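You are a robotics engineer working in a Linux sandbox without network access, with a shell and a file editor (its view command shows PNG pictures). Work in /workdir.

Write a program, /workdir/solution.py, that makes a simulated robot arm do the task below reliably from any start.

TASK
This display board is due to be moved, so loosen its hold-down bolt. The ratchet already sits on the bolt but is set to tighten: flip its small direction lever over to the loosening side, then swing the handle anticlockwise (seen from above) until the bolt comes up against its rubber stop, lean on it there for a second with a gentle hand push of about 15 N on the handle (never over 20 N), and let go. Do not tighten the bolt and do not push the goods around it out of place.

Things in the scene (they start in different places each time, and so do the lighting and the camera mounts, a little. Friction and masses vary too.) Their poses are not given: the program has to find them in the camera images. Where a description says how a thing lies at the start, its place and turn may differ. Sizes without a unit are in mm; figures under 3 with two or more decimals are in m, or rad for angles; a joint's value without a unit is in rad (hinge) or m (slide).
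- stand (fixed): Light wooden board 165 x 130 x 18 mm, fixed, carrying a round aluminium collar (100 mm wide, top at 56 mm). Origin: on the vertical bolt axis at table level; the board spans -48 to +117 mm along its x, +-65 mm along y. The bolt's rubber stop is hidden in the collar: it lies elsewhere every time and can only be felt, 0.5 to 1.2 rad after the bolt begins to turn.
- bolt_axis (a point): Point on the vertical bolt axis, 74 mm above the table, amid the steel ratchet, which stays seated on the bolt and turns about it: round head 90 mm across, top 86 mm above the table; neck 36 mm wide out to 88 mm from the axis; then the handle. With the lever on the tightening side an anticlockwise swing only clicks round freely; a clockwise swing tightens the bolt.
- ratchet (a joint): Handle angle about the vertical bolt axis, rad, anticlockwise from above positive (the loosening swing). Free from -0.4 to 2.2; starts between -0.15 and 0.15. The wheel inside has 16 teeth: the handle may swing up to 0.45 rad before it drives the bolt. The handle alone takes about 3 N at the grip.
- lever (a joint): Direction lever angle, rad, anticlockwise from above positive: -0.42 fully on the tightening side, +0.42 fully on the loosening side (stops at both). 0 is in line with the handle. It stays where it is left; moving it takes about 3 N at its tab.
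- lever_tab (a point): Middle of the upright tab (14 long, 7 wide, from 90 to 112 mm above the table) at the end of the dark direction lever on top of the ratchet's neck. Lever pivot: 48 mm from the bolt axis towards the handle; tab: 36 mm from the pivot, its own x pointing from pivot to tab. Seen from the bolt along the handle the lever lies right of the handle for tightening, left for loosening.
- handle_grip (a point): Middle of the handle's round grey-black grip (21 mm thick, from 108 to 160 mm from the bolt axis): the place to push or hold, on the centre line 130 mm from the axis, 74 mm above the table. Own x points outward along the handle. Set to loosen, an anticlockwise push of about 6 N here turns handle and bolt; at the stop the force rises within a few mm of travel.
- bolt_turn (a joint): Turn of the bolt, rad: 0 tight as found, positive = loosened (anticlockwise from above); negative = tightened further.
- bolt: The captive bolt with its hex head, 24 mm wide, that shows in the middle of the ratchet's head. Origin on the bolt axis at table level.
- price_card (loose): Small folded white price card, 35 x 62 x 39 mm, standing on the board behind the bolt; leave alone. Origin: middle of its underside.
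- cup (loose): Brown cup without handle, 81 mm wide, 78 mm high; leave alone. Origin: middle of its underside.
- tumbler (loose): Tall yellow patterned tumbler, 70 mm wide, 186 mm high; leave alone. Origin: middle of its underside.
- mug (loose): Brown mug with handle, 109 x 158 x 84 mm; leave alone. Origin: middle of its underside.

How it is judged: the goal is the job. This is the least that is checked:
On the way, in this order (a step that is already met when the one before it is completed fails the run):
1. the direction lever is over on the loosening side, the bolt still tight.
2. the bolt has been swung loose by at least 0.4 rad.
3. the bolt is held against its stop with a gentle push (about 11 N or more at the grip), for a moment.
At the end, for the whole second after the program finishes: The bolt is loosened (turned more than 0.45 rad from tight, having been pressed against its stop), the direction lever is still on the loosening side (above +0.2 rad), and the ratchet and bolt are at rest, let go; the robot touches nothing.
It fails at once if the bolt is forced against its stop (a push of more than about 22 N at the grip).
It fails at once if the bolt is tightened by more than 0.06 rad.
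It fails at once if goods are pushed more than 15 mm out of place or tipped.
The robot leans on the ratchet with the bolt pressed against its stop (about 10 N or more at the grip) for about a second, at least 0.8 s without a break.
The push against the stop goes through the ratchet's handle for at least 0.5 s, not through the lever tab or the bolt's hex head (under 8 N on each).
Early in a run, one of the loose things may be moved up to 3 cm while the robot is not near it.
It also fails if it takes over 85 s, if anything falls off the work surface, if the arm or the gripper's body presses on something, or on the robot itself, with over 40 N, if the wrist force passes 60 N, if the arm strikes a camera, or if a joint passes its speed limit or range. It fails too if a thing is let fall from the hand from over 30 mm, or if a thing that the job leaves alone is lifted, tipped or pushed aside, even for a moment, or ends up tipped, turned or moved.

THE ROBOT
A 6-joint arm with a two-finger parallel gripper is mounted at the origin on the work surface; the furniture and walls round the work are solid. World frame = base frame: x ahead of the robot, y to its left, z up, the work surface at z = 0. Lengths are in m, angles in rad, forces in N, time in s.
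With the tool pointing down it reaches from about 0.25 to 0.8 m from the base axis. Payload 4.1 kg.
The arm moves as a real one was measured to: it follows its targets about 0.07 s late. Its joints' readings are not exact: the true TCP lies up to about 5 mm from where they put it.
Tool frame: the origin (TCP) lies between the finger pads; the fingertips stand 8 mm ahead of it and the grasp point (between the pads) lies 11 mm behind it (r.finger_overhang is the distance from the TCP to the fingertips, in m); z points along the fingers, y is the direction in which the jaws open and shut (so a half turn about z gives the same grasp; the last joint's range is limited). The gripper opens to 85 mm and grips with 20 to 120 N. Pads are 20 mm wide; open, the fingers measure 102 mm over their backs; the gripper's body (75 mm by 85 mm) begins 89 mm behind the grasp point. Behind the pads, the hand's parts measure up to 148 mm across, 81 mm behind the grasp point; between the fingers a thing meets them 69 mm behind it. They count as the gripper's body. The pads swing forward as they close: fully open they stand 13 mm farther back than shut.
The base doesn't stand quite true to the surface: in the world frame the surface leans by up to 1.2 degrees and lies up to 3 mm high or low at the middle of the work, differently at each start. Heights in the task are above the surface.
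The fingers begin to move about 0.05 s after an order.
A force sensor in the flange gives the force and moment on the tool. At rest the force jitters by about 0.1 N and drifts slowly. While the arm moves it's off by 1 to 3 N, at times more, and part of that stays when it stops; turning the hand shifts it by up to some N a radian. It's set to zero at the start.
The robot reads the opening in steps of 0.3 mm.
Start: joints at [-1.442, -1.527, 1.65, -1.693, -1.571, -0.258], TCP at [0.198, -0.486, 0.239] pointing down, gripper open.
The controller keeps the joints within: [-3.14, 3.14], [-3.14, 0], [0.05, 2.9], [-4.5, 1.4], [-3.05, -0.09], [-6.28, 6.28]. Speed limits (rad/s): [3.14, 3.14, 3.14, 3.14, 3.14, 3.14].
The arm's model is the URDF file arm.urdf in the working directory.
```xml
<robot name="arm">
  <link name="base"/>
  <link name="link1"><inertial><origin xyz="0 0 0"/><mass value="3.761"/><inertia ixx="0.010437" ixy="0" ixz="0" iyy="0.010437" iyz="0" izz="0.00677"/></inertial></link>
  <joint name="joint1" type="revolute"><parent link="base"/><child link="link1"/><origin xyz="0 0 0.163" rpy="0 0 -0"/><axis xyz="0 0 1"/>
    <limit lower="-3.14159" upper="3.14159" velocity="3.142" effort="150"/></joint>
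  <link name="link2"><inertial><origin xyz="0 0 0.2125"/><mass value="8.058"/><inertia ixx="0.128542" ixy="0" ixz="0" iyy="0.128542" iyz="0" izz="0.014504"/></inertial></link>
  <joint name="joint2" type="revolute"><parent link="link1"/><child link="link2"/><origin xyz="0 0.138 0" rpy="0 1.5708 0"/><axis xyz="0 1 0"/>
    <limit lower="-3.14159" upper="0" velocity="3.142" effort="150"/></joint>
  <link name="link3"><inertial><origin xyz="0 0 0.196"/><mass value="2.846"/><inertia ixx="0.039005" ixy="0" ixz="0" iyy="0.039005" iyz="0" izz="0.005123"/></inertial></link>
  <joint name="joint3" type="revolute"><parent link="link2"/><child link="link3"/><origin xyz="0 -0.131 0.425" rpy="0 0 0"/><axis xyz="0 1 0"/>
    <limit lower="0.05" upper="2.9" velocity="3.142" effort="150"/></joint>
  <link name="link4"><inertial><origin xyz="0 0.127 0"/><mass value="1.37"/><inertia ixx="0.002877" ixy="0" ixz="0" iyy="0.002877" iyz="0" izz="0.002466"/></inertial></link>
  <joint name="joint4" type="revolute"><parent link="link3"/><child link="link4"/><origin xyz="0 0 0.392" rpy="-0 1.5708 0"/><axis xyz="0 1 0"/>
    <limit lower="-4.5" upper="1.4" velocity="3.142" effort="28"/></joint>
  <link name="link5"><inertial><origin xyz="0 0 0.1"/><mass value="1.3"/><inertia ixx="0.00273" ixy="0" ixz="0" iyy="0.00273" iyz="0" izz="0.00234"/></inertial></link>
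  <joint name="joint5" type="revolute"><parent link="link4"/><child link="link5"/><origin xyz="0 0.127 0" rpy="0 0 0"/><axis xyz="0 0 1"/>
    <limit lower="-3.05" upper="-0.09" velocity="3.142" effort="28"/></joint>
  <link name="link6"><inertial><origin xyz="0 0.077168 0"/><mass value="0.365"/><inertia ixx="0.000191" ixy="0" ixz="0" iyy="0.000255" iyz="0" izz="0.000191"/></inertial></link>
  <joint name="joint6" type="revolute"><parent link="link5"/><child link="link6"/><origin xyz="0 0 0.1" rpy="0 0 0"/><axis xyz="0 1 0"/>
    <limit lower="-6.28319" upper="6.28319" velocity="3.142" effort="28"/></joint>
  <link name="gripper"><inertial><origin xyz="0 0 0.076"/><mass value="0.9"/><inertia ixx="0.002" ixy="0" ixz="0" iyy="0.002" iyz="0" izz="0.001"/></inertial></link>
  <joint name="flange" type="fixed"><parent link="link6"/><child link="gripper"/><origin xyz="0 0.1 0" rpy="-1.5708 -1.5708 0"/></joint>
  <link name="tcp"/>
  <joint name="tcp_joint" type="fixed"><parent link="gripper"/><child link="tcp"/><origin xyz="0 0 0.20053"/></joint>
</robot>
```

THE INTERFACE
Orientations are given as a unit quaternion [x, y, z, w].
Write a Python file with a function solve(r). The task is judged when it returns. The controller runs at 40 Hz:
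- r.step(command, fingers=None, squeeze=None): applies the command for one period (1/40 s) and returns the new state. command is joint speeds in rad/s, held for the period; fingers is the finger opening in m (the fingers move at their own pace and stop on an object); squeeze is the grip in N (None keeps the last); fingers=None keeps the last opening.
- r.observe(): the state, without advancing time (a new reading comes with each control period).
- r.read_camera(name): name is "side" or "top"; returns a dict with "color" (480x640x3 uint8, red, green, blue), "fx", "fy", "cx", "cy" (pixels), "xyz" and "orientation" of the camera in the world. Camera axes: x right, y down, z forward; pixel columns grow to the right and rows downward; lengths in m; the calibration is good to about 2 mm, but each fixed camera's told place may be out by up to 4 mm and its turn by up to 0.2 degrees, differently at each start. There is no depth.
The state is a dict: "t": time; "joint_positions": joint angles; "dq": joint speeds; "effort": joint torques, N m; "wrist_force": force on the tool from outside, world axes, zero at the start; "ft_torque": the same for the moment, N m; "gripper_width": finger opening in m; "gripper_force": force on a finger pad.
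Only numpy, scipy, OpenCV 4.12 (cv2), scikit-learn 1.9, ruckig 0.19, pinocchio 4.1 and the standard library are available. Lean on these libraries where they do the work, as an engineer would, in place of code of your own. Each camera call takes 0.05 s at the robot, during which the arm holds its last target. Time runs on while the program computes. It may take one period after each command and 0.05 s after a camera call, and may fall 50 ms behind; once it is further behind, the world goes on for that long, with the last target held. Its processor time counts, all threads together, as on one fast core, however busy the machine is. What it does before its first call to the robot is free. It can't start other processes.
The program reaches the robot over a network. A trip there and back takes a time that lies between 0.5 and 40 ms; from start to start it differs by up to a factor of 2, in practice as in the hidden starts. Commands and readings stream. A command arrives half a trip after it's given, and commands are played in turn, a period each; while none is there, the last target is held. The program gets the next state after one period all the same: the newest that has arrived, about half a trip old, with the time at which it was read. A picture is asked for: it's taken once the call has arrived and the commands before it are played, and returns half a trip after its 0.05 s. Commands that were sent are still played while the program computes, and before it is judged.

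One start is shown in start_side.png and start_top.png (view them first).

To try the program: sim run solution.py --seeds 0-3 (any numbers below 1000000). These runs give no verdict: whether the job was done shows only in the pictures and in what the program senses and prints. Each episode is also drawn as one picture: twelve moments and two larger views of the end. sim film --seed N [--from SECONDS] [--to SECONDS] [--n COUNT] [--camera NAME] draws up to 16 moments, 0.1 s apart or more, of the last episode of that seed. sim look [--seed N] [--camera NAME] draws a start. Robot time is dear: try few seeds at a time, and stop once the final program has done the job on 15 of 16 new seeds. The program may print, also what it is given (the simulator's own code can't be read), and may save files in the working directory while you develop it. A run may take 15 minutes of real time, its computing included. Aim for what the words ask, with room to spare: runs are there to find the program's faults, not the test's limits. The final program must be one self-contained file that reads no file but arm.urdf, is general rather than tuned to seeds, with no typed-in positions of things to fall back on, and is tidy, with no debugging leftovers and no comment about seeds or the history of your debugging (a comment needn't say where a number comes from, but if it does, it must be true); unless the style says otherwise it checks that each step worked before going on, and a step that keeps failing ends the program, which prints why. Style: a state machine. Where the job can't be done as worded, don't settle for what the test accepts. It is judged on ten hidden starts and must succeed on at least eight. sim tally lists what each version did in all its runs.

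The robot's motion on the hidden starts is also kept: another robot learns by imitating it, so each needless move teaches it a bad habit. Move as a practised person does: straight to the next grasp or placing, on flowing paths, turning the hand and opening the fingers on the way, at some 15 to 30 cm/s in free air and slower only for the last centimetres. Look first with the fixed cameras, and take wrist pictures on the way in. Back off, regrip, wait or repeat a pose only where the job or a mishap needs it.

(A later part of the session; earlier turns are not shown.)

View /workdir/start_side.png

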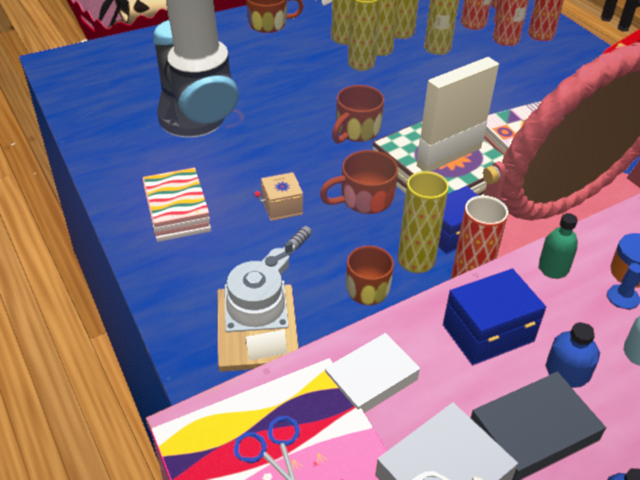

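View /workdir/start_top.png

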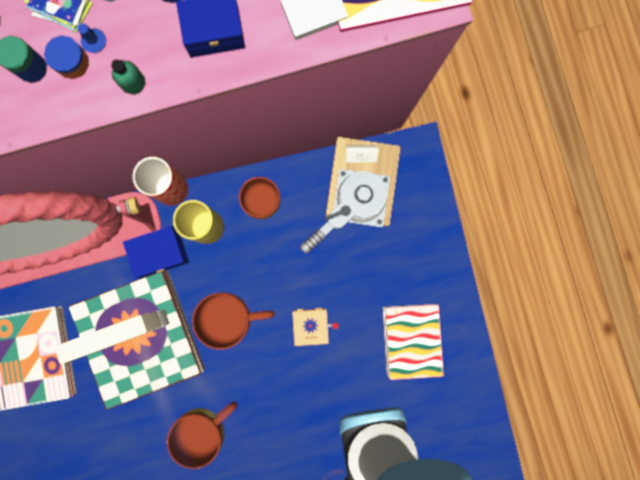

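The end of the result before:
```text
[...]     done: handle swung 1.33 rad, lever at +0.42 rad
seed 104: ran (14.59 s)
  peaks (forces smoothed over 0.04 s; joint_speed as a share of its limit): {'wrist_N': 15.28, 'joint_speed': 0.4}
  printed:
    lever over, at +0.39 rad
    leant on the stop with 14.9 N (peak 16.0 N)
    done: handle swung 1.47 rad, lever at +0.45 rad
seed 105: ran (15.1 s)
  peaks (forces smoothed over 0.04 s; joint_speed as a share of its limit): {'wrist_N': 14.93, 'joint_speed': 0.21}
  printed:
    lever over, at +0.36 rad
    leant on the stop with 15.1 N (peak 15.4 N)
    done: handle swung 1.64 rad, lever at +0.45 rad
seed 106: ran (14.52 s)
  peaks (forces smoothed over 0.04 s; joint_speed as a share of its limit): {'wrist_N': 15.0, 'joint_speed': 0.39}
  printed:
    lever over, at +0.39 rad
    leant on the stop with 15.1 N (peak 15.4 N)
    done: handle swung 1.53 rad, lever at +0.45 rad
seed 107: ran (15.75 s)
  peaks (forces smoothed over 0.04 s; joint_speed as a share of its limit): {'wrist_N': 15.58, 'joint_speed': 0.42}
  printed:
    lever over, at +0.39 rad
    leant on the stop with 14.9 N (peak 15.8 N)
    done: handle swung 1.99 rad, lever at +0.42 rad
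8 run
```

```bash
cd /workdir; sim run solution.py --seeds 108-115 | grep -v drawn; python - <<'E'
import cv2,glob,numpy as np
T=[];U=[]
for s in range(100,116):
    im=cv2.imread(sorted(glob.glob(f'pics/film_*_{s}.png'))[-1])
    T.append(im[675+80:675+350,150:500+130][:, :480])
    a,b,c=im[:225,:300],im[:225,600:900],im[450:675,900:1200]
    U.append(cv2.resize(np.clip(cv2.absdiff(a,c).astype(int)*3+a*.25,0,255).astype(np.uint8)[40:190,60:260],(480,360)))
cv2.imwrite('pics/c.png',np.vstack([np.hstack(T[i:i+4]) for i in range(0,16,4)]))
cv2.imwrite('pics/d.png',np.vstack([np.hstack(U[i:i+4]) for i in range(0,16,4)]))
E
```

View /workdir/pics/c.png

View /workdir/pics/d.png

```text
seed 108: ran (14.26 s, 0.07 s of it while the program computed)
  peaks (forces smoothed over 0.04 s; joint_speed as a share of its limit): {'wrist_N': 15.17, 'joint_speed': 0.47}
  printed:
    lever over, at +0.36 rad
    leant on the stop with 14.8 N (peak 15.4 N)
    done: handle swung 1.40 rad, lever at +0.45 rad
seed 109: ran (15.02 s)
  peaks (forces smoothed over 0.04 s; joint_speed as a share of its limit): {'wrist_N': 24.26, 'joint_speed': 0.42}
  printed:
    lever over, at +0.39 rad
    leant on the stop with 15.2 N (peak 15.9 N)
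    done: handle swung 1.70 rad, lever at +0.39 rad
seed 110: ran (15.16 s)
  peaks (forces smoothed over 0.04 s; joint_speed as a share of its limit): {'wrist_N': 15.16, 'joint_speed': 0.37}
  printed:
    lever over, at +0.42 rad
    leant on the stop with 14.9 N (peak 15.7 N)
    done: handle swung 1.78 rad, lever at +0.45 rad
seed 111: ran (15.81 s)
  peaks (forces smoothed over 0.04 s; joint_speed as a share of its limit): {'wrist_N': 15.87, 'joint_speed': 0.47}
  printed:
    lever over, at +0.39 rad
    leant on the stop with 15.0 N (peak 15.8 N)
    done: handle swung 1.98 rad, lever at +0.45 rad
seed 112: ran (15.55 s)
  peaks (forces smoothed over 0.04 s; joint_speed as a share of its limit): {'wrist_N': 17.69, 'joint_speed': 0.3}
  printed:
    lever over, at +0.42 rad
    leant on the stop with 15.3 N (peak 15.6 N)
    done: handle swung 1.82 rad, lever at +0.42 rad
seed 113: ran (15.16 s)
  peaks (forces smoothed over 0.04 s; joint_speed as a share of its limit): {'wrist_N': 15.57, 'joint_speed': 0.43}
  printed:
    lever over, at +0.36 rad
    leant on the stop with 15.0 N (peak 15.7 N)
    done: handle swung 1.77 rad, lever at +0.45 rad
seed 114: ran (15.35 s)
  peaks (forces smoothed over 0.04 s; joint_speed as a share of its limit): {'wrist_N': 19.12, 'joint_speed': 0.39}
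  printed:
    lever over, at +0.39 rad
    leant on the stop with 15.3 N (peak 15.6 N)
    done: handle swung 1.85 rad, lever at +0.42 rad
seed 115: ran (14.93 s)
  peaks (forces smoothed over 0.04 s; joint_speed as a share of its limit): {'wrist_N': 15.37, 'joint_speed': 0.42}
  printed:
    lever over, at +0.36 rad
    leant on the stop with 14.9 N (peak 15.9 N)
    done: handle swung 1.68 rad, lever at +0.42 rad
8 run
```

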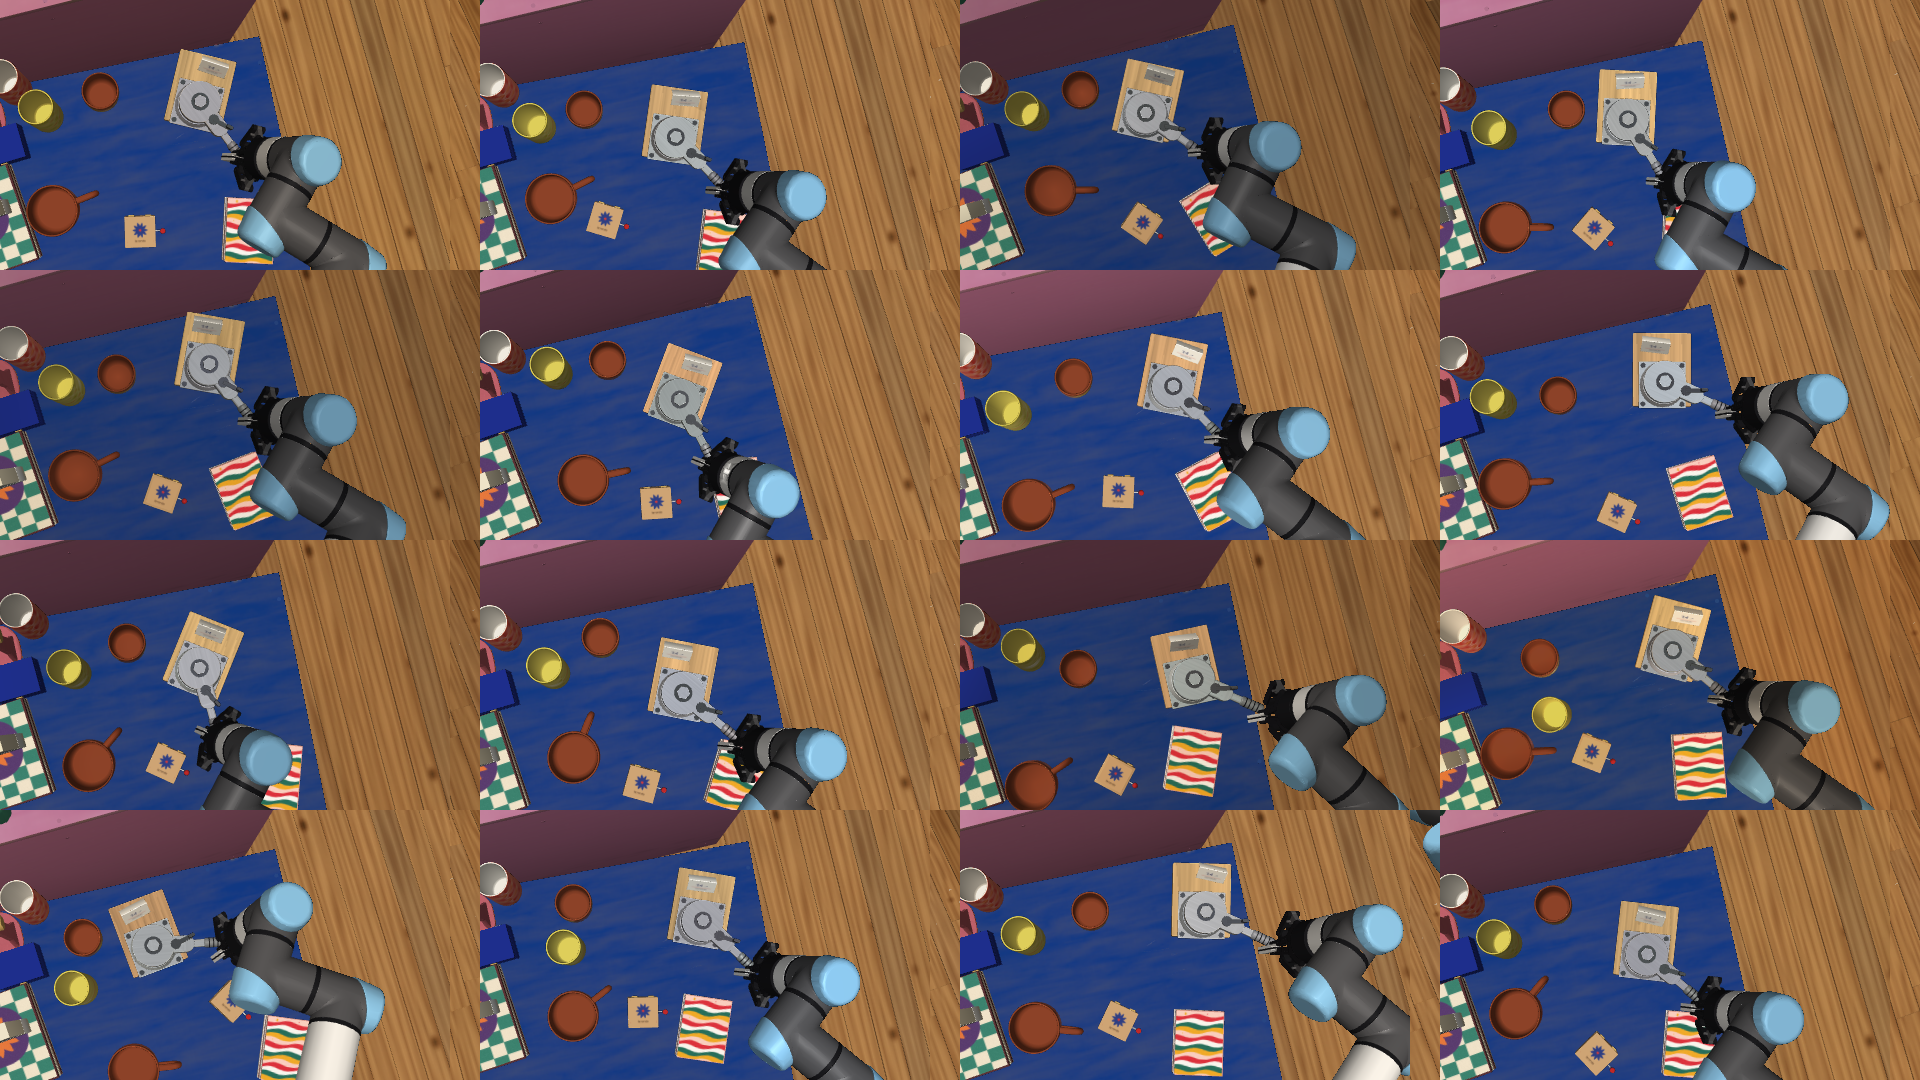

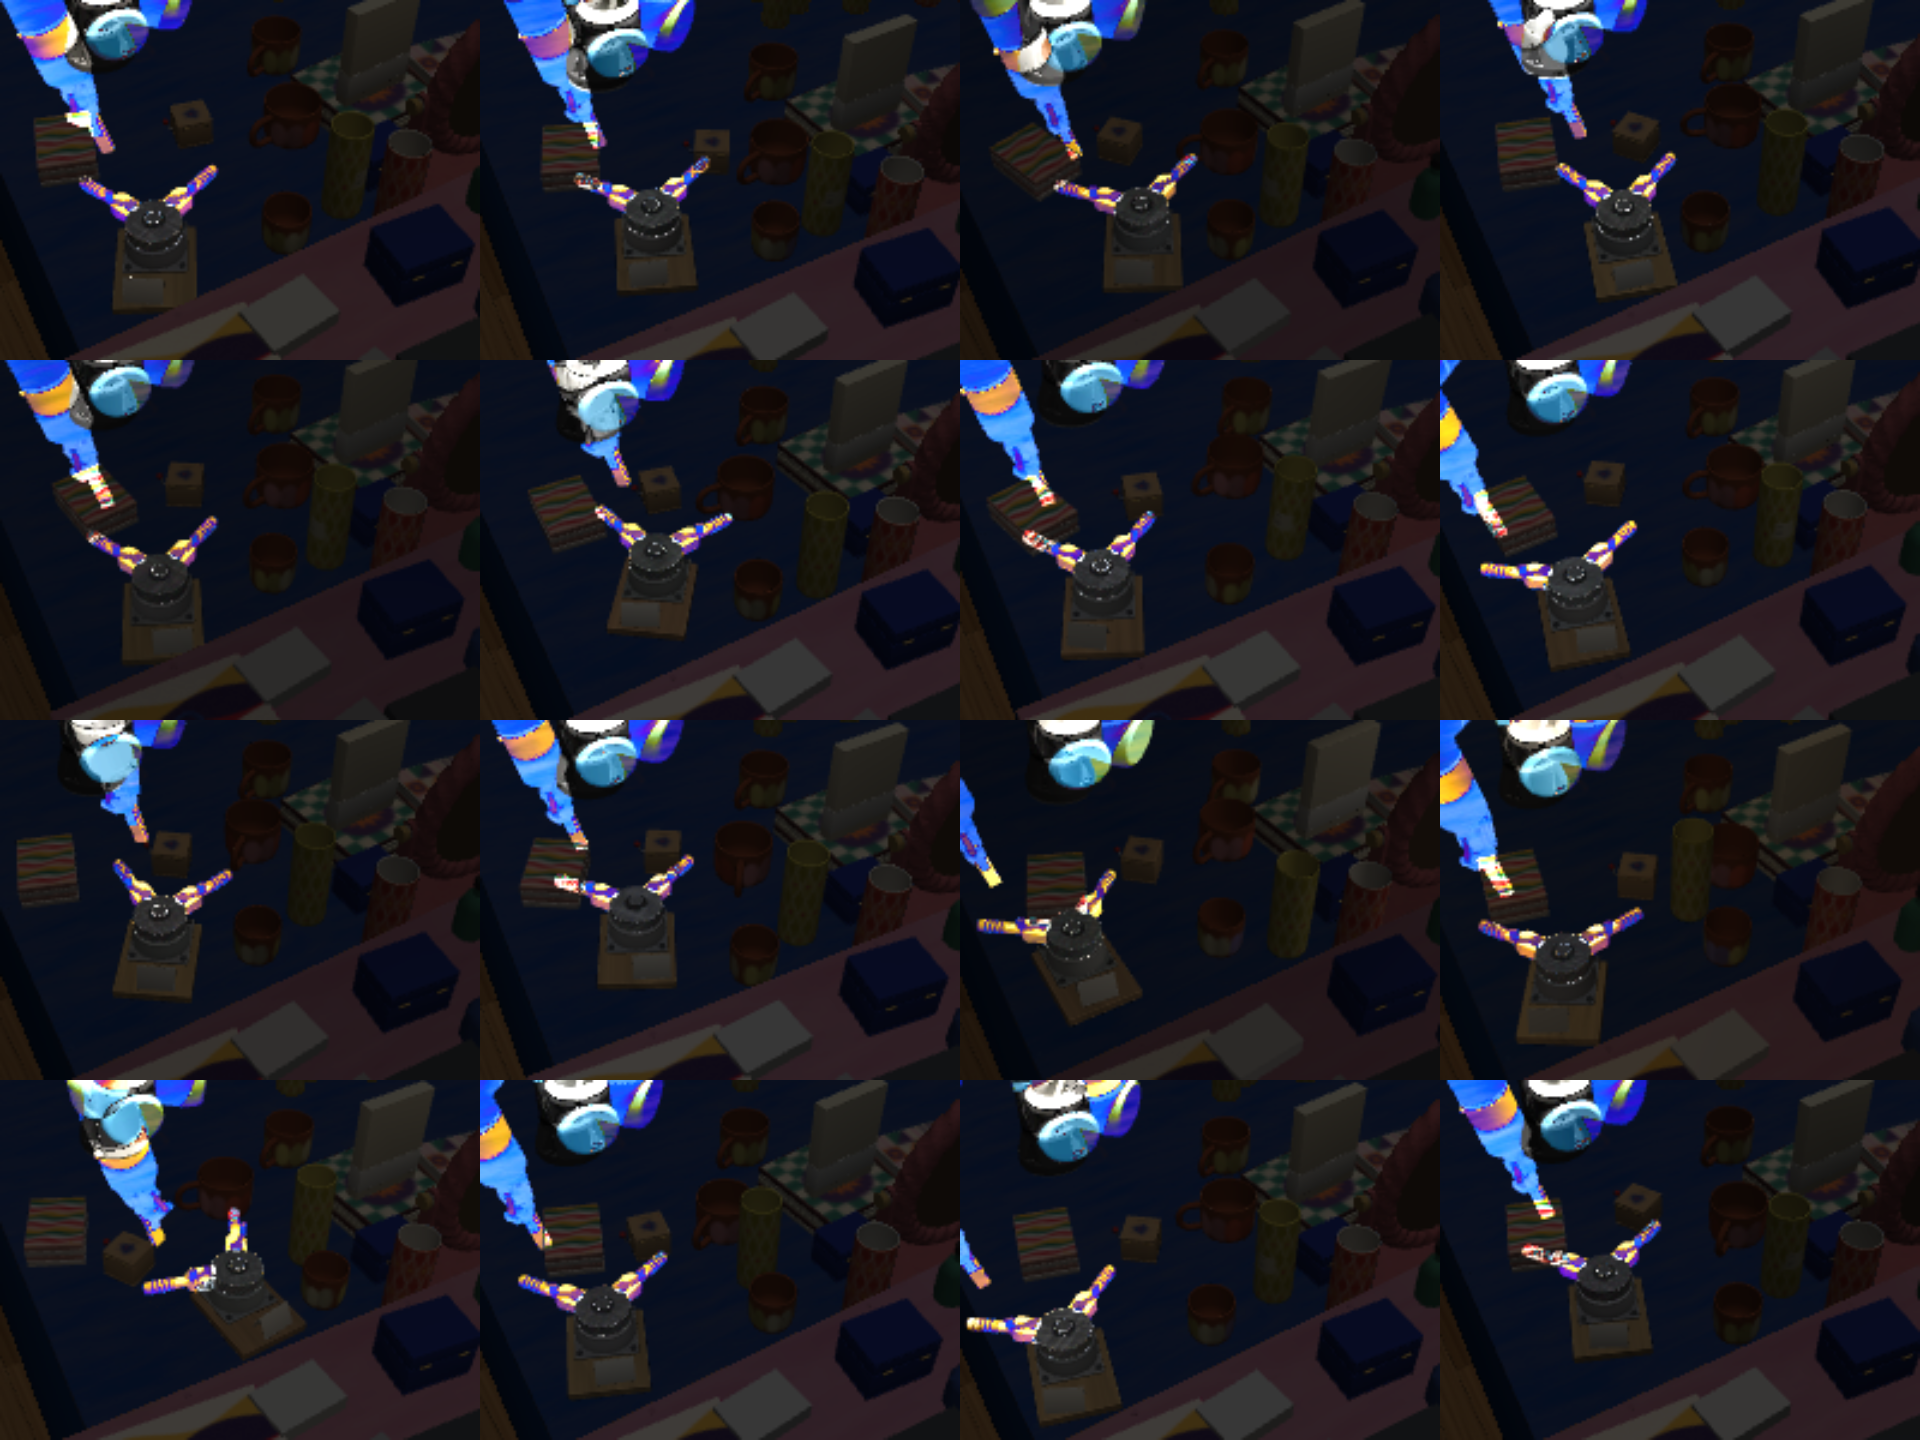

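```bash
cd /workdir; cat solution.py dev/wrap.py > dev/t.py; sim run dev/t.py --seeds 109,112,114 | grep -E "seed|wrist|data"; cat > dev/full.py <<'E'
import sys;sys.path.insert(0,'dev')
from plot import *
ims=[]
for f in sorted(glob.glob('data/r_*.pkl'))[-int(sys.argv[1]):]:
    log,pics,marks,R,t,P,Pc,Fo=load(f);M=-np.array([s['ft_torque'] for c,s in log]);m=dict(marks)
    Z=np.array([A.pose_at(s['joint_positions']).rotation[:,2] for c,s in log]);M+=1.65*np.cross(UP,Z)
    i=m['swing'];d=P-R.origin;a=np.unwrap(np.arctan2(d[:,1],d[:,0]))+0.15;a+=2*np.pi*np.round((R.angle-a[i])/2/np.pi);a[:i]=R.angle
    M-=np.median(M[i-7:i],0);F=Fo-np.median(Fo[i-7:i],0);F=np.cross(M,Z)/.29+(F*Z).sum(1)[:,None]*Z;fx,fy,fz=F.T
    ft=-fx*np.sin(a)+fy*np.cos(a);fr=fx*np.cos(a)+fy*np.sin(a);gf=np.array([2*s['gripper_force'] for c,s in log])
    im=panel(t,[ft,fr,fz,gf],-16,22,2,marks,h=400);cv2.putText(im,f+str(R.origin.round(3)),(20,40),0,.5,(0,0,0));ims.append(im)
    print(f,'max|F| %.1f'%np.linalg.norm(F,axis=1).max(),'gf max %.1f'%gf.max(),'resid',F[-2:].mean(0).round(1))
cv2.imwrite('pics/p.png',np.vstack(ims))
E
python dev/full.py 3
```

View /workdir/pics/p.png

```text
seed 109: ran (15.02 s)
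  peaks (forces smoothed over 0.04 s; joint_speed as a share of its limit): {'wrist_N': 24.26, 'joint_speed': 0.42}
    data/r_1799219021010.pkl
seed 112: ran (15.55 s)
  peaks (forces smoothed over 0.04 s; joint_speed as a share of its limit): {'wrist_N': 17.69, 'joint_speed': 0.3}
    data/r_1799219021085.pkl
seed 114: ran (15.35 s)
  peaks (forces smoothed over 0.04 s; joint_speed as a share of its limit): {'wrist_N': 19.12, 'joint_speed': 0.39}
    data/r_1799219021038.pkl
seed 109 drawn, picture: /workdir/pics/film_51_109.png
seed 112 drawn, picture: /workdir/pics/film_51_112.png
seed 114 drawn, picture: /workdir/pics/film_51_114.png
data/r_1799219021010.pkl max|F| 25.3 gf max 19.4 resid [ 0.1  0.2 -0.7]
data/r_1799219021038.pkl max|F| 19.4 gf max 16.6 resid [ 0.2  0.2 -0. ]
data/r_1799219021085.pkl max|F| 17.8 gf max 16.3 resid [-0.1  0.2 -0.6]
```

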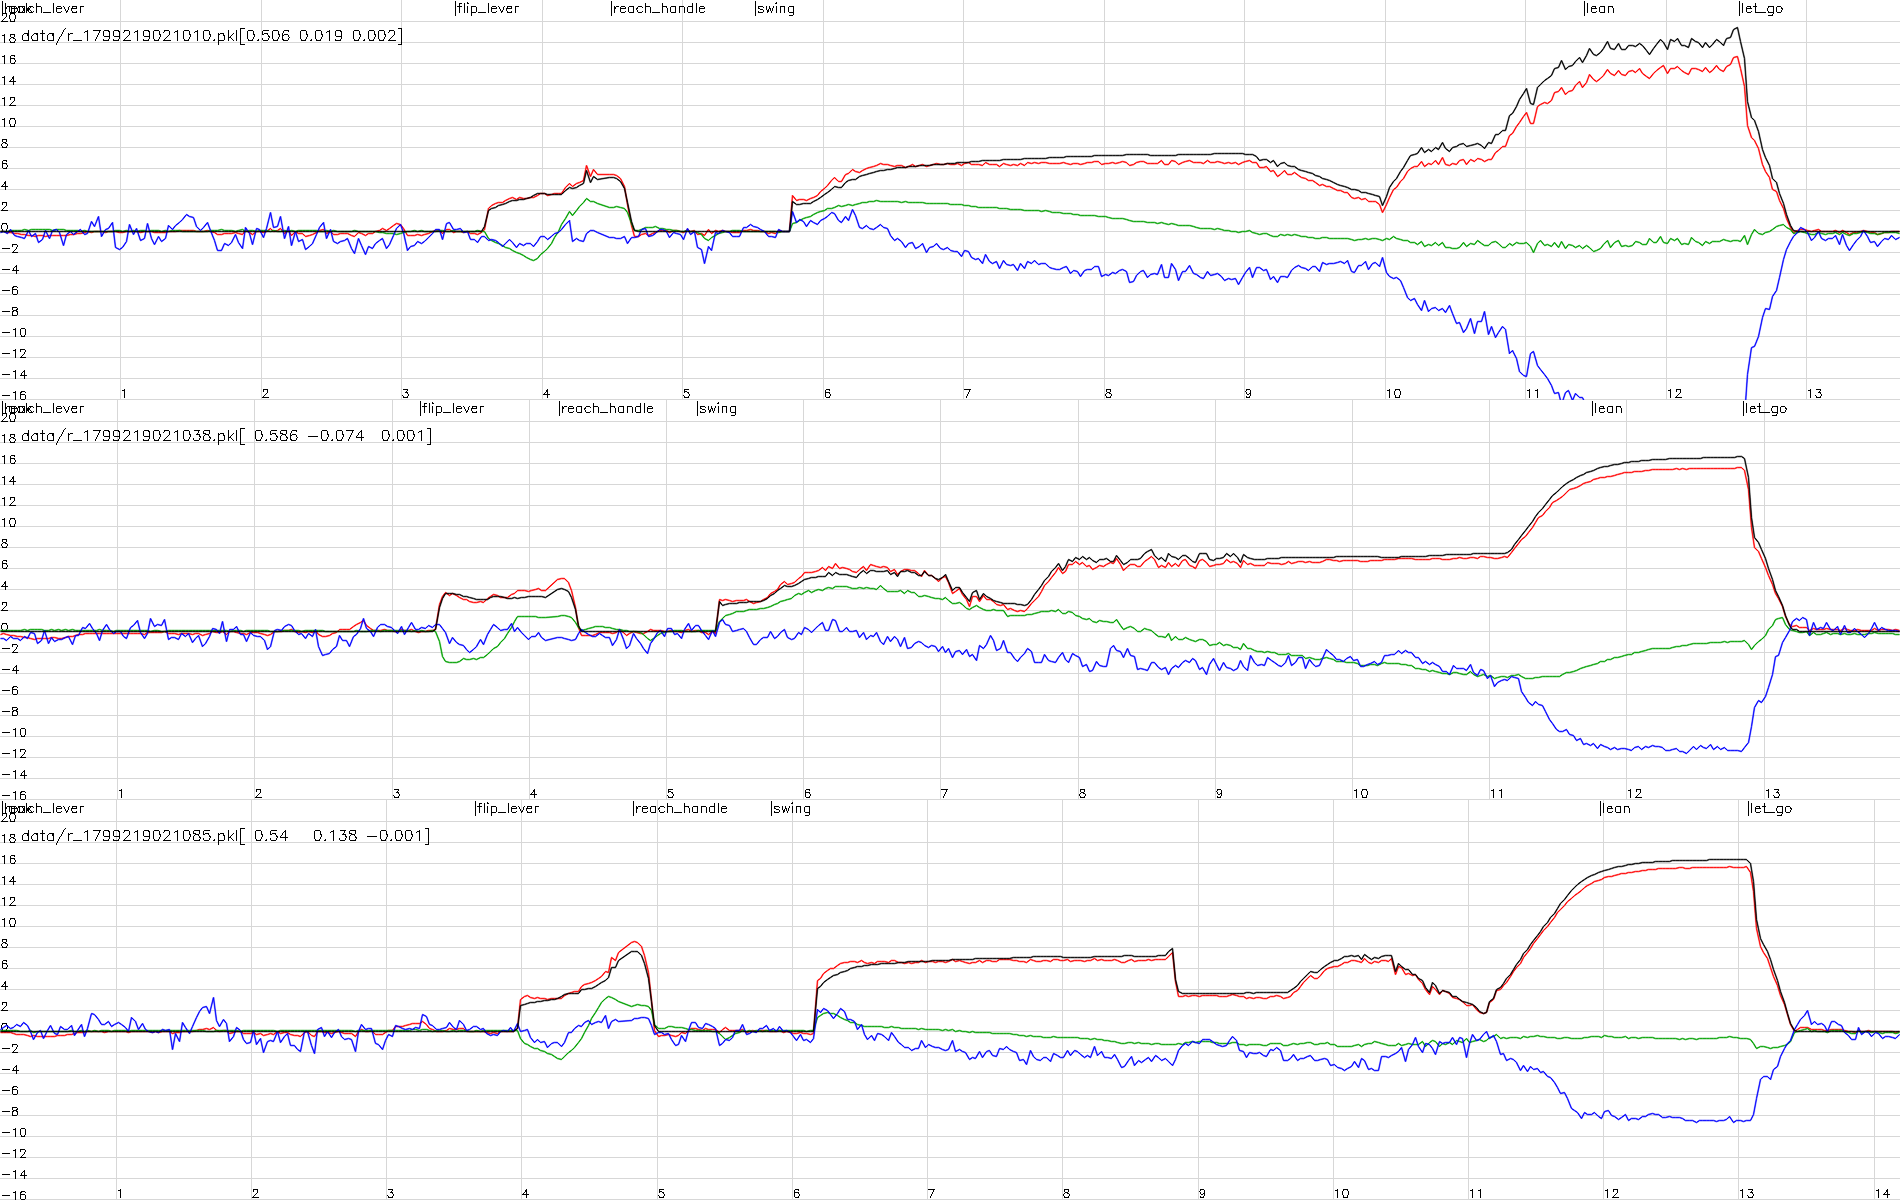

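```bash
cd /workdir; python - <<'E'
s=open('solution.py').read()
def rep(a,b):
    global s
    assert a in s,a
    s=s.replace(a,b)
rep("[0.0005, 0.0, 0.0002]","[0.0005, 0.0, 0.0004]")
rep("    YIELD_LIMIT = np.array([0.010, 0.0, 0.002])\n","    YIELD_FROM = np.array([0.0, 0.0, 1.5])          # N; the vertical reading is the rougher\n    YIELD_LIMIT = 0.010\n")
rep('''        self.yielded = np.clip(''','''        sideways -= np.clip(sideways, -self.YIELD_FROM, self.YIELD_FROM)
        self.yielded = np.clip(''')
rep('''            lacking = LEAN_FORCE - force - stiffness * (lag - force / self.ARM_STIFFNESS)
''','''            room = min(LEAN_FORCE - force, MAX_TOTAL_FORCE - np.linalg.norm(self.arm.push))
            lacking = room - stiffness * (lag - force / self.ARM_STIFFNESS)
''')
rep("MAX_TRIES = 3","MAX_TOTAL_FORCE = 17.5                       # on the handle, friction included\nMAX_TRIES = 3")
rep("8.0, 1.0, 7.0","8.0, 1.0, 6.5")
open('solution.py','w').write(s)
E
cat solution.py dev/wrap.py > dev/t.py; sim run dev/t.py --seeds 109,112,114 | grep -v drawn; python dev/full.py 3; python dev/absang.py 3
sim run dev/grab.py --seeds 200-219 >/dev/null; sed -i 's/R.to_world(\[.137,-.04,.07\]),np.c_/R.to_world([.137,-.042+.027,.067]),np.c_/; s/(.02,.066,.05)/(.02,.066,.09)/; s/np.arange(.15,.45,.002)/np.arange(.1,.45,.002)/' dev/clear.py; python dev/clear.py | sort -n -k8 | awk '{print $NF, $0}' | sort -n | head -8
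```

View /workdir/pics/p.png

```text
seed 109: ran (14.95 s)
  peaks (forces smoothed over 0.04 s; joint_speed as a share of its limit): {'wrist_N': 15.29, 'joint_speed': 0.42}
  printed:
    lever over, at +0.39 rad
    leant on the stop with 14.9 N (peak 15.8 N)
    done: handle swung 1.68 rad, lever at +0.42 rad
    data/r_1799219078793.pkl
seed 112: ran (15.65 s)
  peaks (forces smoothed over 0.04 s; joint_speed as a share of its limit): {'wrist_N': 15.25, 'joint_speed': 0.3}
  printed:
    lever over, at +0.42 rad
    leant on the stop with 15.0 N (peak 15.7 N)
    done: handle swung 1.79 rad, lever at +0.45 rad
    data/r_1799219078690.pkl
seed 114: ran (15.42 s)
  peaks (forces smoothed over 0.04 s; joint_speed as a share of its limit): {'wrist_N': 15.55, 'joint_speed': 0.39}
  printed:
    lever over, at +0.39 rad
    leant on the stop with 15.0 N (peak 15.7 N)
    done: handle swung 1.84 rad, lever at +0.42 rad
    data/r_1799219077921.pkl
3 run
data/r_1799219077921.pkl max|F| 16.9 gf max 16.2 resid [ 0.2  0.2 -0.1]
data/r_1799219078690.pkl max|F| 16.2 gf max 15.8 resid [-0.  0. -0.]
data/r_1799219078793.pkl max|F| 16.1 gf max 15.8 resid [ 0.   0.3 -1.1]
[2.3  2.3  2.3  2.35 2.36 2.39 2.41 2.42 2.43 2.46 2.49 2.55]
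max abs 4.567 data/r_1799219077921.pkl start 2.46 engage 2.66 13.5N 4.50  diff 1.84 hex0 0.52 bolt mod 1.05: 0.10
max abs 4.594 data/r_1799219078690.pkl start 2.58 engage 2.65 13.5N 4.53  diff 1.87 hex0 0.51 bolt mod 1.05: 0.89
max abs 4.378 data/r_1799219078793.pkl start 2.49 engage 2.66 13.5N 4.31  diff 1.65 hex0 0.51 bolt mod 1.05: 1.04
12 [0.534 0.067] 2.05 [0.522 0.29 ] 12
36 [0.558 0.085] 2.58 [0.478 0.28 ] 36
46 [0.559 0.073] 2.74 [0.472 0.254] 46
54 [0.549 0.059] 2.72 [0.482 0.244] 54
81 [0.533 0.021] 2.22 [0.55  0.274] 81
91 [0.596 0.025] 2.31 [0.552 0.314] 91
97 [0.579 0.015] 2.37 [0.514 0.306] 97
108 [ 0.524 -0.021] 2.03 [0.552 0.292] 108
```

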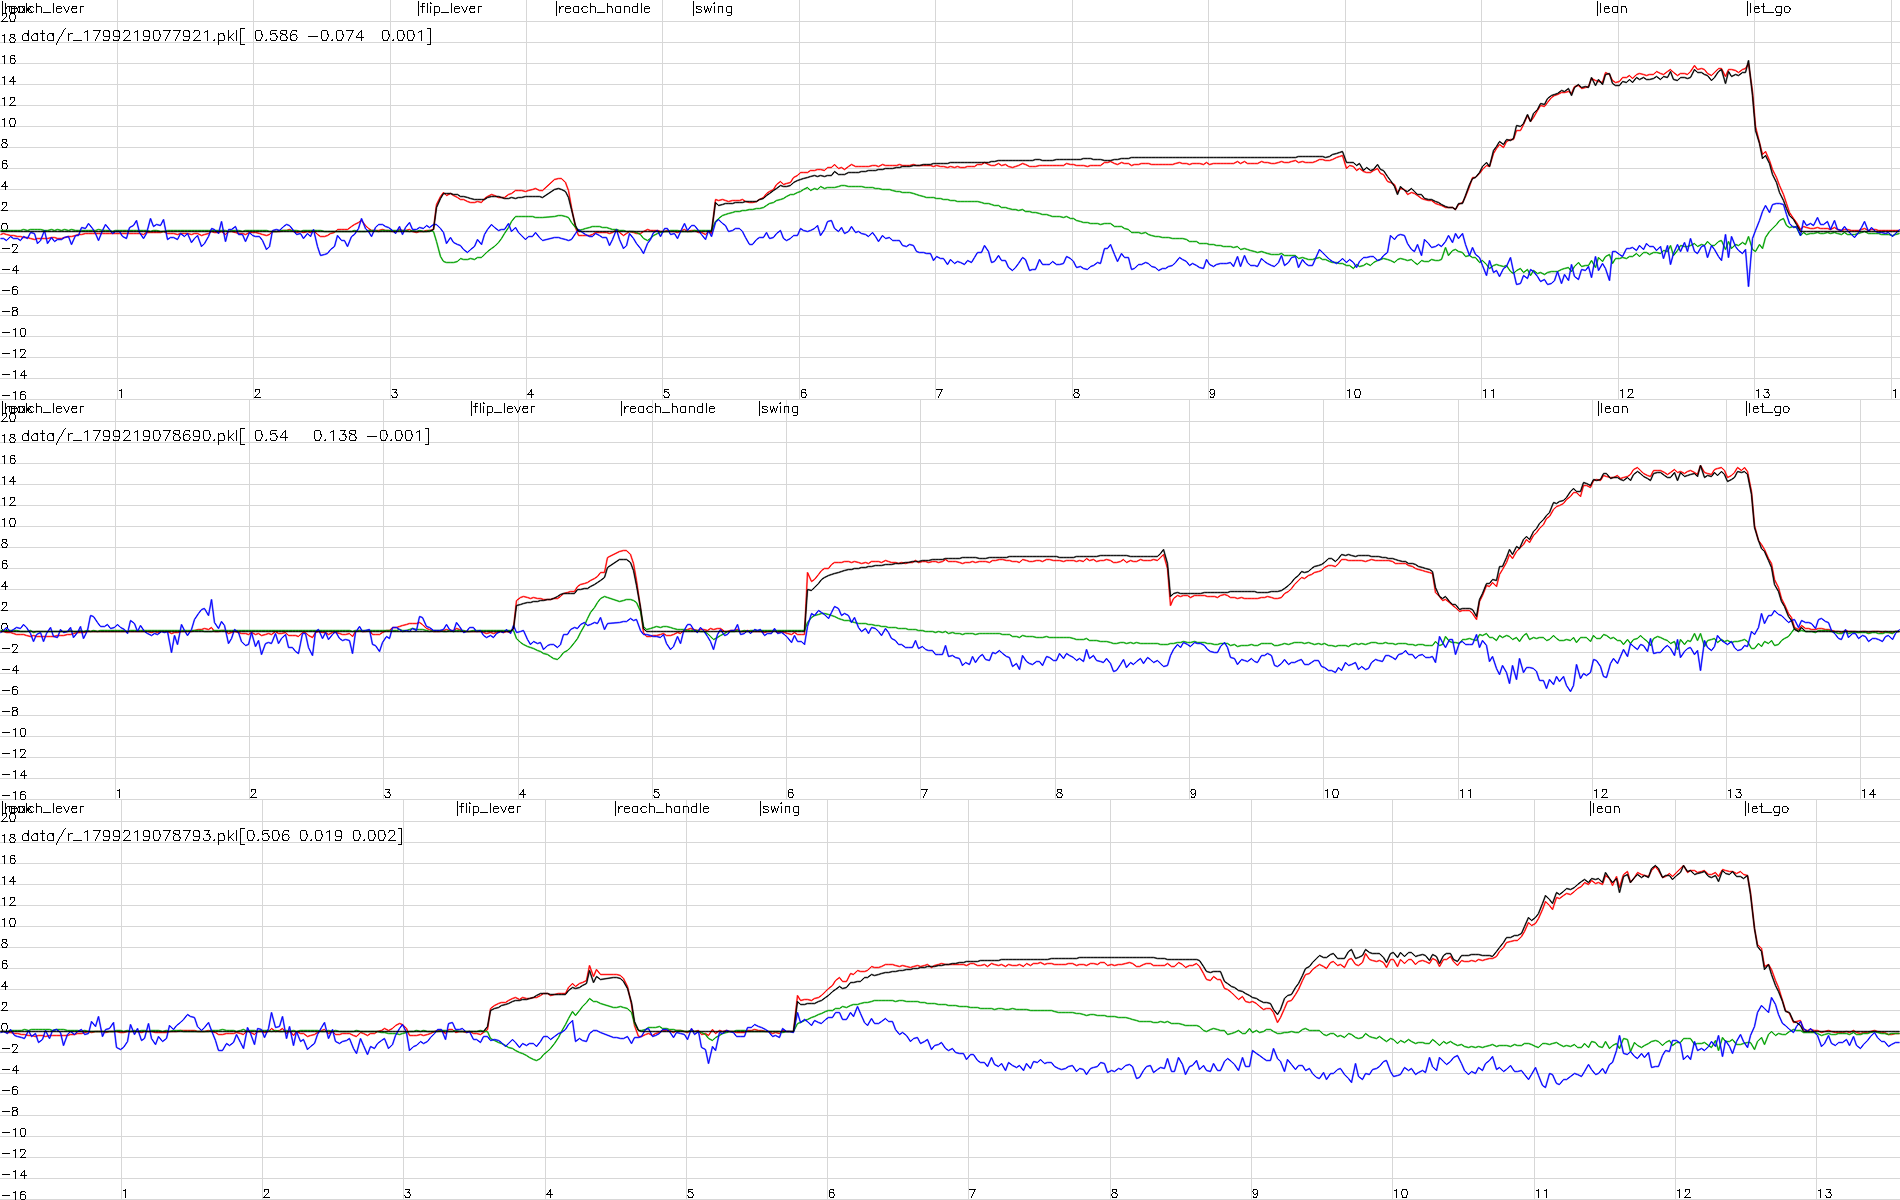

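```bash
cd /workdir; python - <<'E'
s=open('solution.py').read()
def rep(a,b):
    global s
    assert a in s,a
    s=s.replace(a,b)
rep('''    def check(self):
''','''    def check(self):
        if max(self.stroke.forces) > ALLOWED_FORCE:
            raise Failure("the handle met something harder than the rubber stop and the push overshot")
''')
rep("MAX_TRIES = 3","ALLOWED_FORCE = 20.0\nMAX_TRIES = 3")
open('solution.py','w').write(s)
E
grep -n -i -E "dbg|seed" solution.py; sim run solution.py --seeds 300-307 | grep -v -E "drawn|printed"
```

```text
seed 300: ran (14.48 s)
  peaks (forces smoothed over 0.04 s; joint_speed as a share of its limit): {'wrist_N': 15.31, 'joint_speed': 0.37}
    lever over, at +0.36 rad
    leant on the stop with 14.8 N (peak 15.7 N)
    done: handle swung 1.38 rad, lever at +0.45 rad
seed 301: ran (14.73 s)
  peaks (forces smoothed over 0.04 s; joint_speed as a share of its limit): {'wrist_N': 14.78, 'joint_speed': 0.33}
    lever over, at +0.39 rad
    leant on the stop with 14.6 N (peak 15.1 N)
    done: handle swung 1.59 rad, lever at +0.45 rad
seed 302: ran (14.41 s, 0.05 s of it while the program computed)
  peaks (forces smoothed over 0.04 s; joint_speed as a share of its limit): {'wrist_N': 15.17, 'joint_speed': 0.44}
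    lever over, at +0.36 rad
    leant on the stop with 15.2 N (peak 15.4 N)
    done: handle swung 1.52 rad, lever at +0.45 rad
seed 303: ran (15.13 s)
  peaks (forces smoothed over 0.04 s; joint_speed as a share of its limit): {'wrist_N': 15.16, 'joint_speed': 0.43}
    lever over, at +0.36 rad
    leant on the stop with 15.2 N (peak 15.4 N)
    done: handle swung 1.47 rad, lever at +0.39 rad
seed 304: ran (14.66 s)
  peaks (forces smoothed over 0.04 s; joint_speed as a share of its limit): {'wrist_N': 15.16, 'joint_speed': 0.45}
    lever over, at +0.39 rad
    leant on the stop with 15.0 N (peak 15.3 N)
    done: handle swung 1.52 rad, lever at +0.42 rad
seed 305: ran (14.62 s)
  peaks (forces smoothed over 0.04 s; joint_speed as a share of its limit): {'wrist_N': 15.02, 'joint_speed': 0.43}
    lever over, at +0.36 rad
    leant on the stop with 15.1 N (peak 15.4 N)
    done: handle swung 1.57 rad, lever at +0.45 rad
seed 306: ran (14.03 s)
  peaks (forces smoothed over 0.04 s; joint_speed as a share of its limit): {'wrist_N': 15.23, 'joint_speed': 0.4}
    lever over, at +0.39 rad
    leant on the stop with 14.9 N (peak 15.7 N)
    done: handle swung 1.36 rad, lever at +0.45 rad
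seed 307: ran (15.42 s, 0.05 s of it while the program computed)
  peaks (forces smoothed over 0.04 s; joint_speed as a share of its limit): {'wrist_N': 15.04, 'joint_speed': 0.42}
    lever over, at +0.36 rad
    leant on the stop with 14.9 N (peak 15.3 N)
    done: handle swung 1.86 rad, lever at +0.48 rad
8 run
```

```bash
cd /workdir; sim run solution.py --seeds 308-315 | grep -v -E "drawn|printed"; python - <<'E'
import cv2,glob,numpy as np
U=[]
for s in range(300,316):
    im=cv2.imread(sorted(glob.glob(f'pics/film_*_{s}.png'))[-1])
    a,c=im[:225,:300],im[450:675,900:1200]
    U.append(cv2.resize(np.clip(cv2.absdiff(a,c).astype(int)*3+c*.5,0,255).astype(np.uint8)[40:190,60:260],(480,360)))
cv2.imwrite('pics/d.png',np.vstack([np.hstack(U[i:i+4]) for i in range(0,16,4)]))
E
sim tally | tail -20
```

View /workdir/pics/d.png

```text
seed 308: ran (15.9 s)
  peaks (forces smoothed over 0.04 s; joint_speed as a share of its limit): {'wrist_N': 15.22, 'joint_speed': 0.35}
    lever over, at +0.42 rad
    leant on the stop with 15.0 N (peak 15.8 N)
    done: handle swung 1.72 rad, lever at +0.42 rad
seed 309: ran (16.57 s, 0.05 s of it while the program computed)
  peaks (forces smoothed over 0.04 s; joint_speed as a share of its limit): {'wrist_N': 15.0, 'joint_speed': 0.31}
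    lever over, at +0.36 rad
    leant on the stop with 15.1 N (peak 15.4 N)
    done: handle swung 1.85 rad, lever at +0.42 rad
seed 310: ran (14.65 s, 0.05 s of it while the program computed)
  peaks (forces smoothed over 0.04 s; joint_speed as a share of its limit): {'wrist_N': 15.15, 'joint_speed': 0.43}
    lever over, at +0.39 rad
    leant on the stop with 15.0 N (peak 15.4 N)
    done: handle swung 1.42 rad, lever at +0.42 rad
seed 311: ran (15.07 s, 0.05 s of it while the program computed)
  peaks (forces smoothed over 0.04 s; joint_speed as a share of its limit): {'wrist_N': 15.37, 'joint_speed': 0.37}
    lever over, at +0.42 rad
    leant on the stop with 15.2 N (peak 15.5 N)
    done: handle swung 1.71 rad, lever at +0.45 rad
seed 312: ran (14.22 s)
  peaks (forces smoothed over 0.04 s; joint_speed as a share of its limit): {'wrist_N': 15.61, 'joint_speed': 0.35}
    lever over, at +0.39 rad
    leant on the stop with 14.9 N (peak 15.6 N)
    done: handle swung 1.42 rad, lever at +0.45 rad
seed 313: ran (15.07 s)
  peaks (forces smoothed over 0.04 s; joint_speed as a share of its limit): {'wrist_N': 15.09, 'joint_speed': 0.35}
    lever over, at +0.39 rad
    leant on the stop with 15.1 N (peak 15.3 N)
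    done: handle swung 1.68 rad, lever at +0.42 rad
seed 314: ran (15.38 s)
  peaks (forces smoothed over 0.04 s; joint_speed as a share of its limit): {'wrist_N': 15.67, 'joint_speed': 0.36}
    lever over, at +0.36 rad
    leant on the stop with 15.1 N (peak 16.5 N)
    done: handle swung 1.74 rad, lever at +0.45 rad
seed 315: ran (15.34 s, 0.05 s of it while the program computed)
  peaks (forces smoothed over 0.04 s; joint_speed as a share of its limit): {'wrist_N': 15.29, 'joint_speed': 0.37}
    lever over, at +0.36 rad
    leant on the stop with 15.0 N (peak 15.3 N)
    done: handle swung 1.66 rad, lever at +0.45 rad
8 run
version 1, dev/grab.py: 32 runs, on seeds 0-11,200-219; peak wrist force 0 N, highest fall 0 mm, largest shift of a thing to be left alone 0 mm
version 2, dev/t.py: 2 runs, on seeds 0-1; peak wrist force 17 N, highest fall 0 mm, largest shift of a thing to be left alone 0 mm
version 3, dev/t.py: 2 runs, on seeds 0-1; peak wrist force 20 N, highest fall 0 mm, largest shift of a thing to be left alone 0 mm
version 4, dev/t.py: 4 runs, on seeds 2-5; peak wrist force 20 N, highest fall 0 mm, largest shift of a thing to be left alone 0 mm
version 5, dev/t.py: 4 runs, on seeds 2-3,6-7; peak wrist force 16 N, highest fall 0 mm, largest shift of a thing to be left alone 0 mm
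version 6, dev/t.py: 4 runs, on seeds 6,8-10; peak wrist force 17 N, highest fall 0 mm, largest shift of a thing to be left alone 0 mm
version 7, dev/t.py: 4 runs, on seeds 6,10-12; peak wrist force 15 N, highest fall 0 mm, largest shift of a thing to be left alone 0 mm
version 8, solution.py: 16 runs, on seeds 100-115; peak wrist force 24 N, highest fall 0 mm, largest shift of a thing to be left alone 0 mm
version 9, dev/t.py: 3 runs, on seeds 109,112,114; peak wrist force 24 N, highest fall 0 mm, largest shift of a thing to be left alone 0 mm
version 10, dev/t.py: 3 runs, on seeds 109,112,114; peak wrist force 16 N, highest fall 0 mm, largest shift of a thing to be left alone 0 mm
version 11, solution.py as it stands: 16 runs, on seeds 300-315; peak wrist force 16 N, highest fall 0 mm, largest shift of a thing to be left alone 0 mm
```

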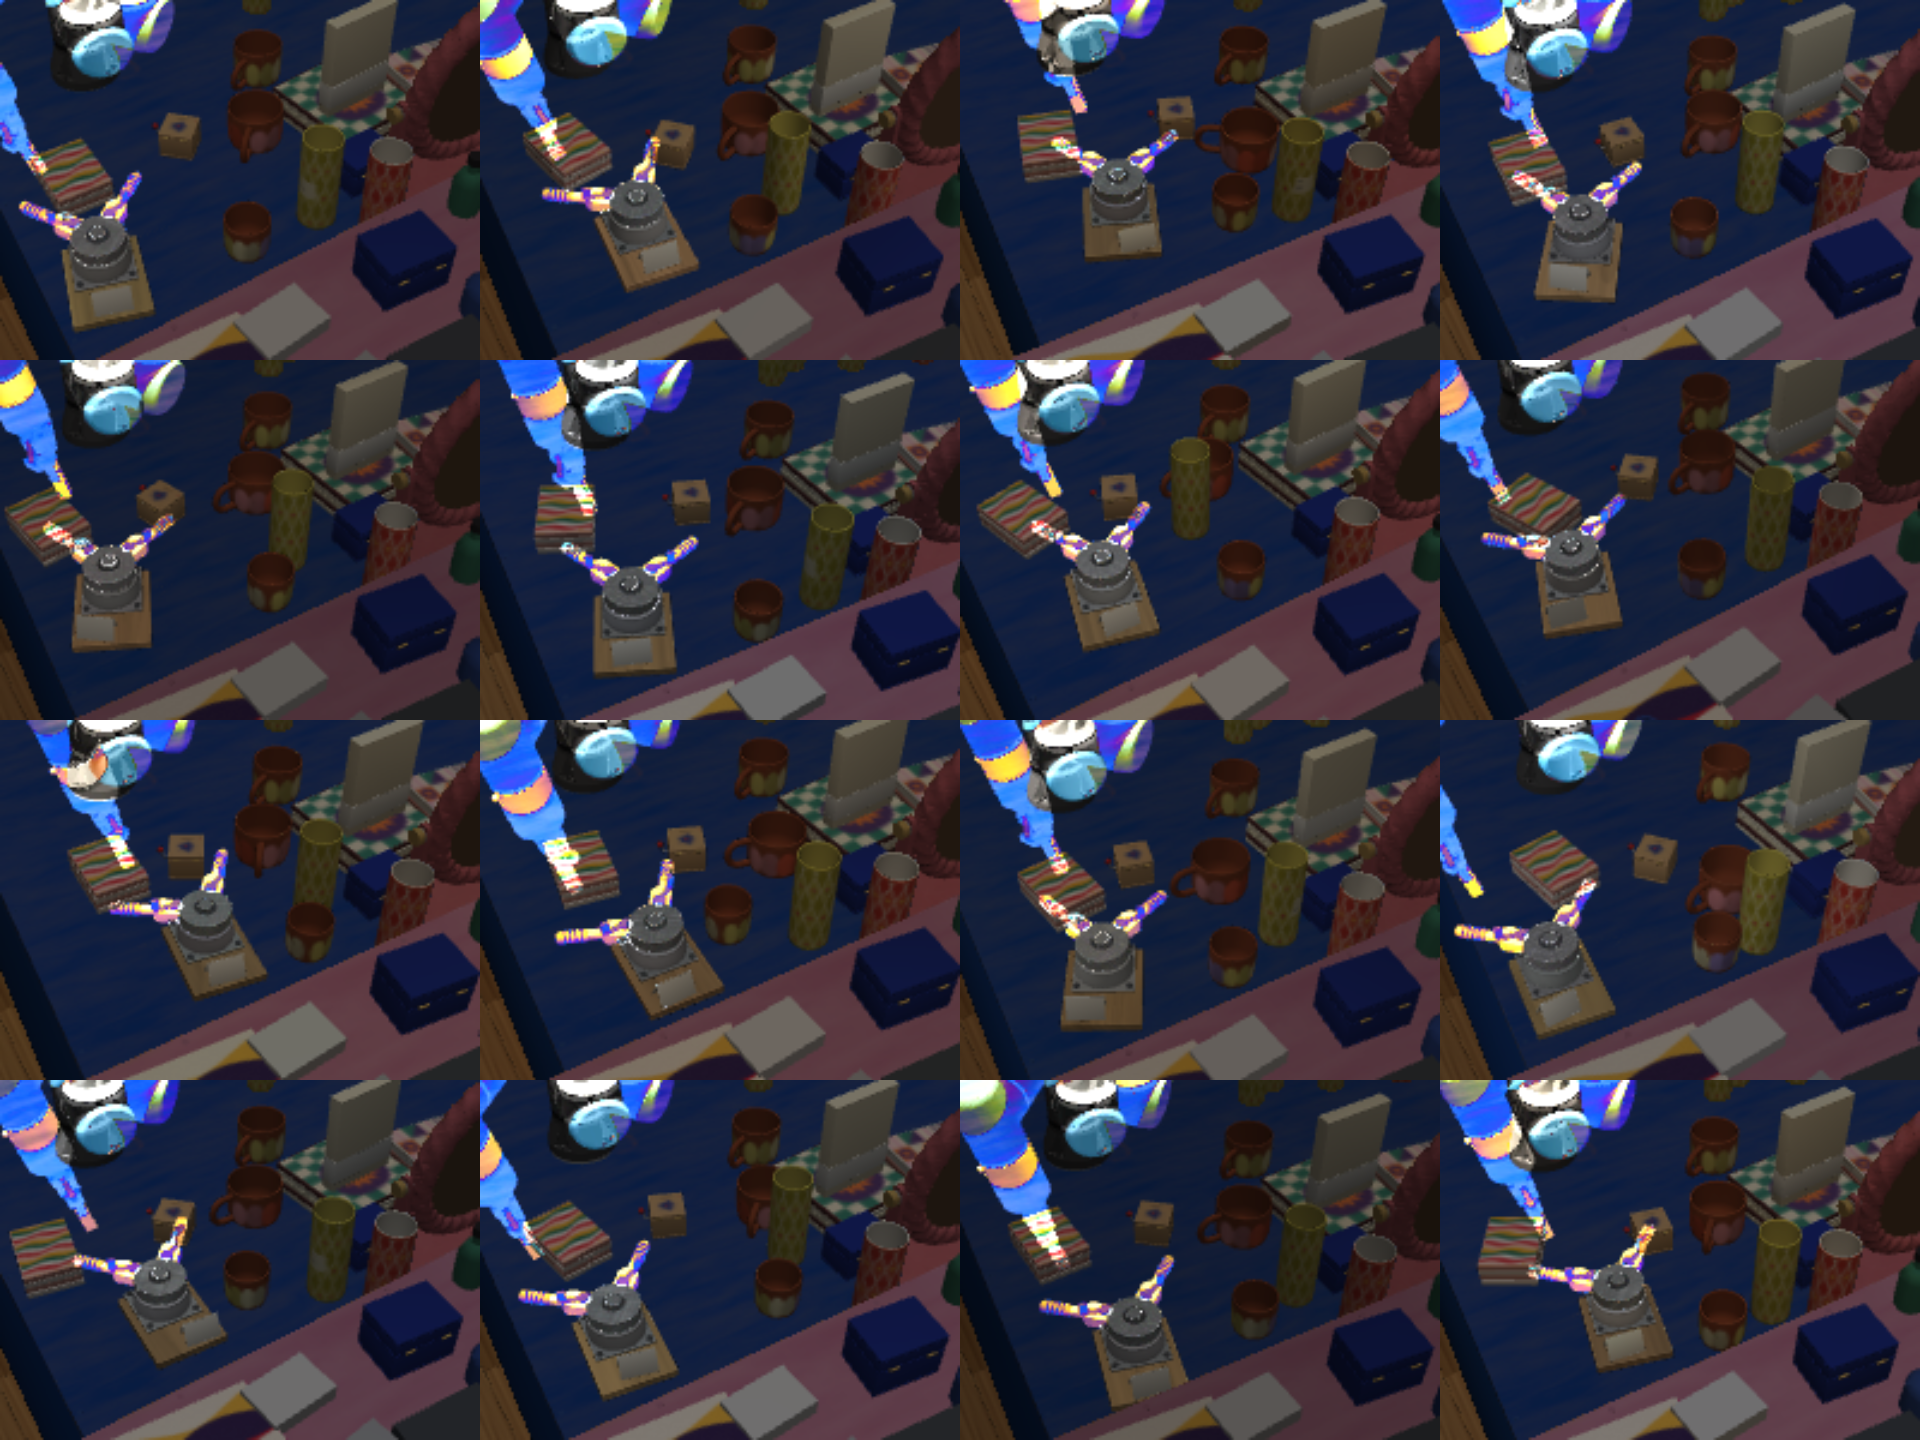

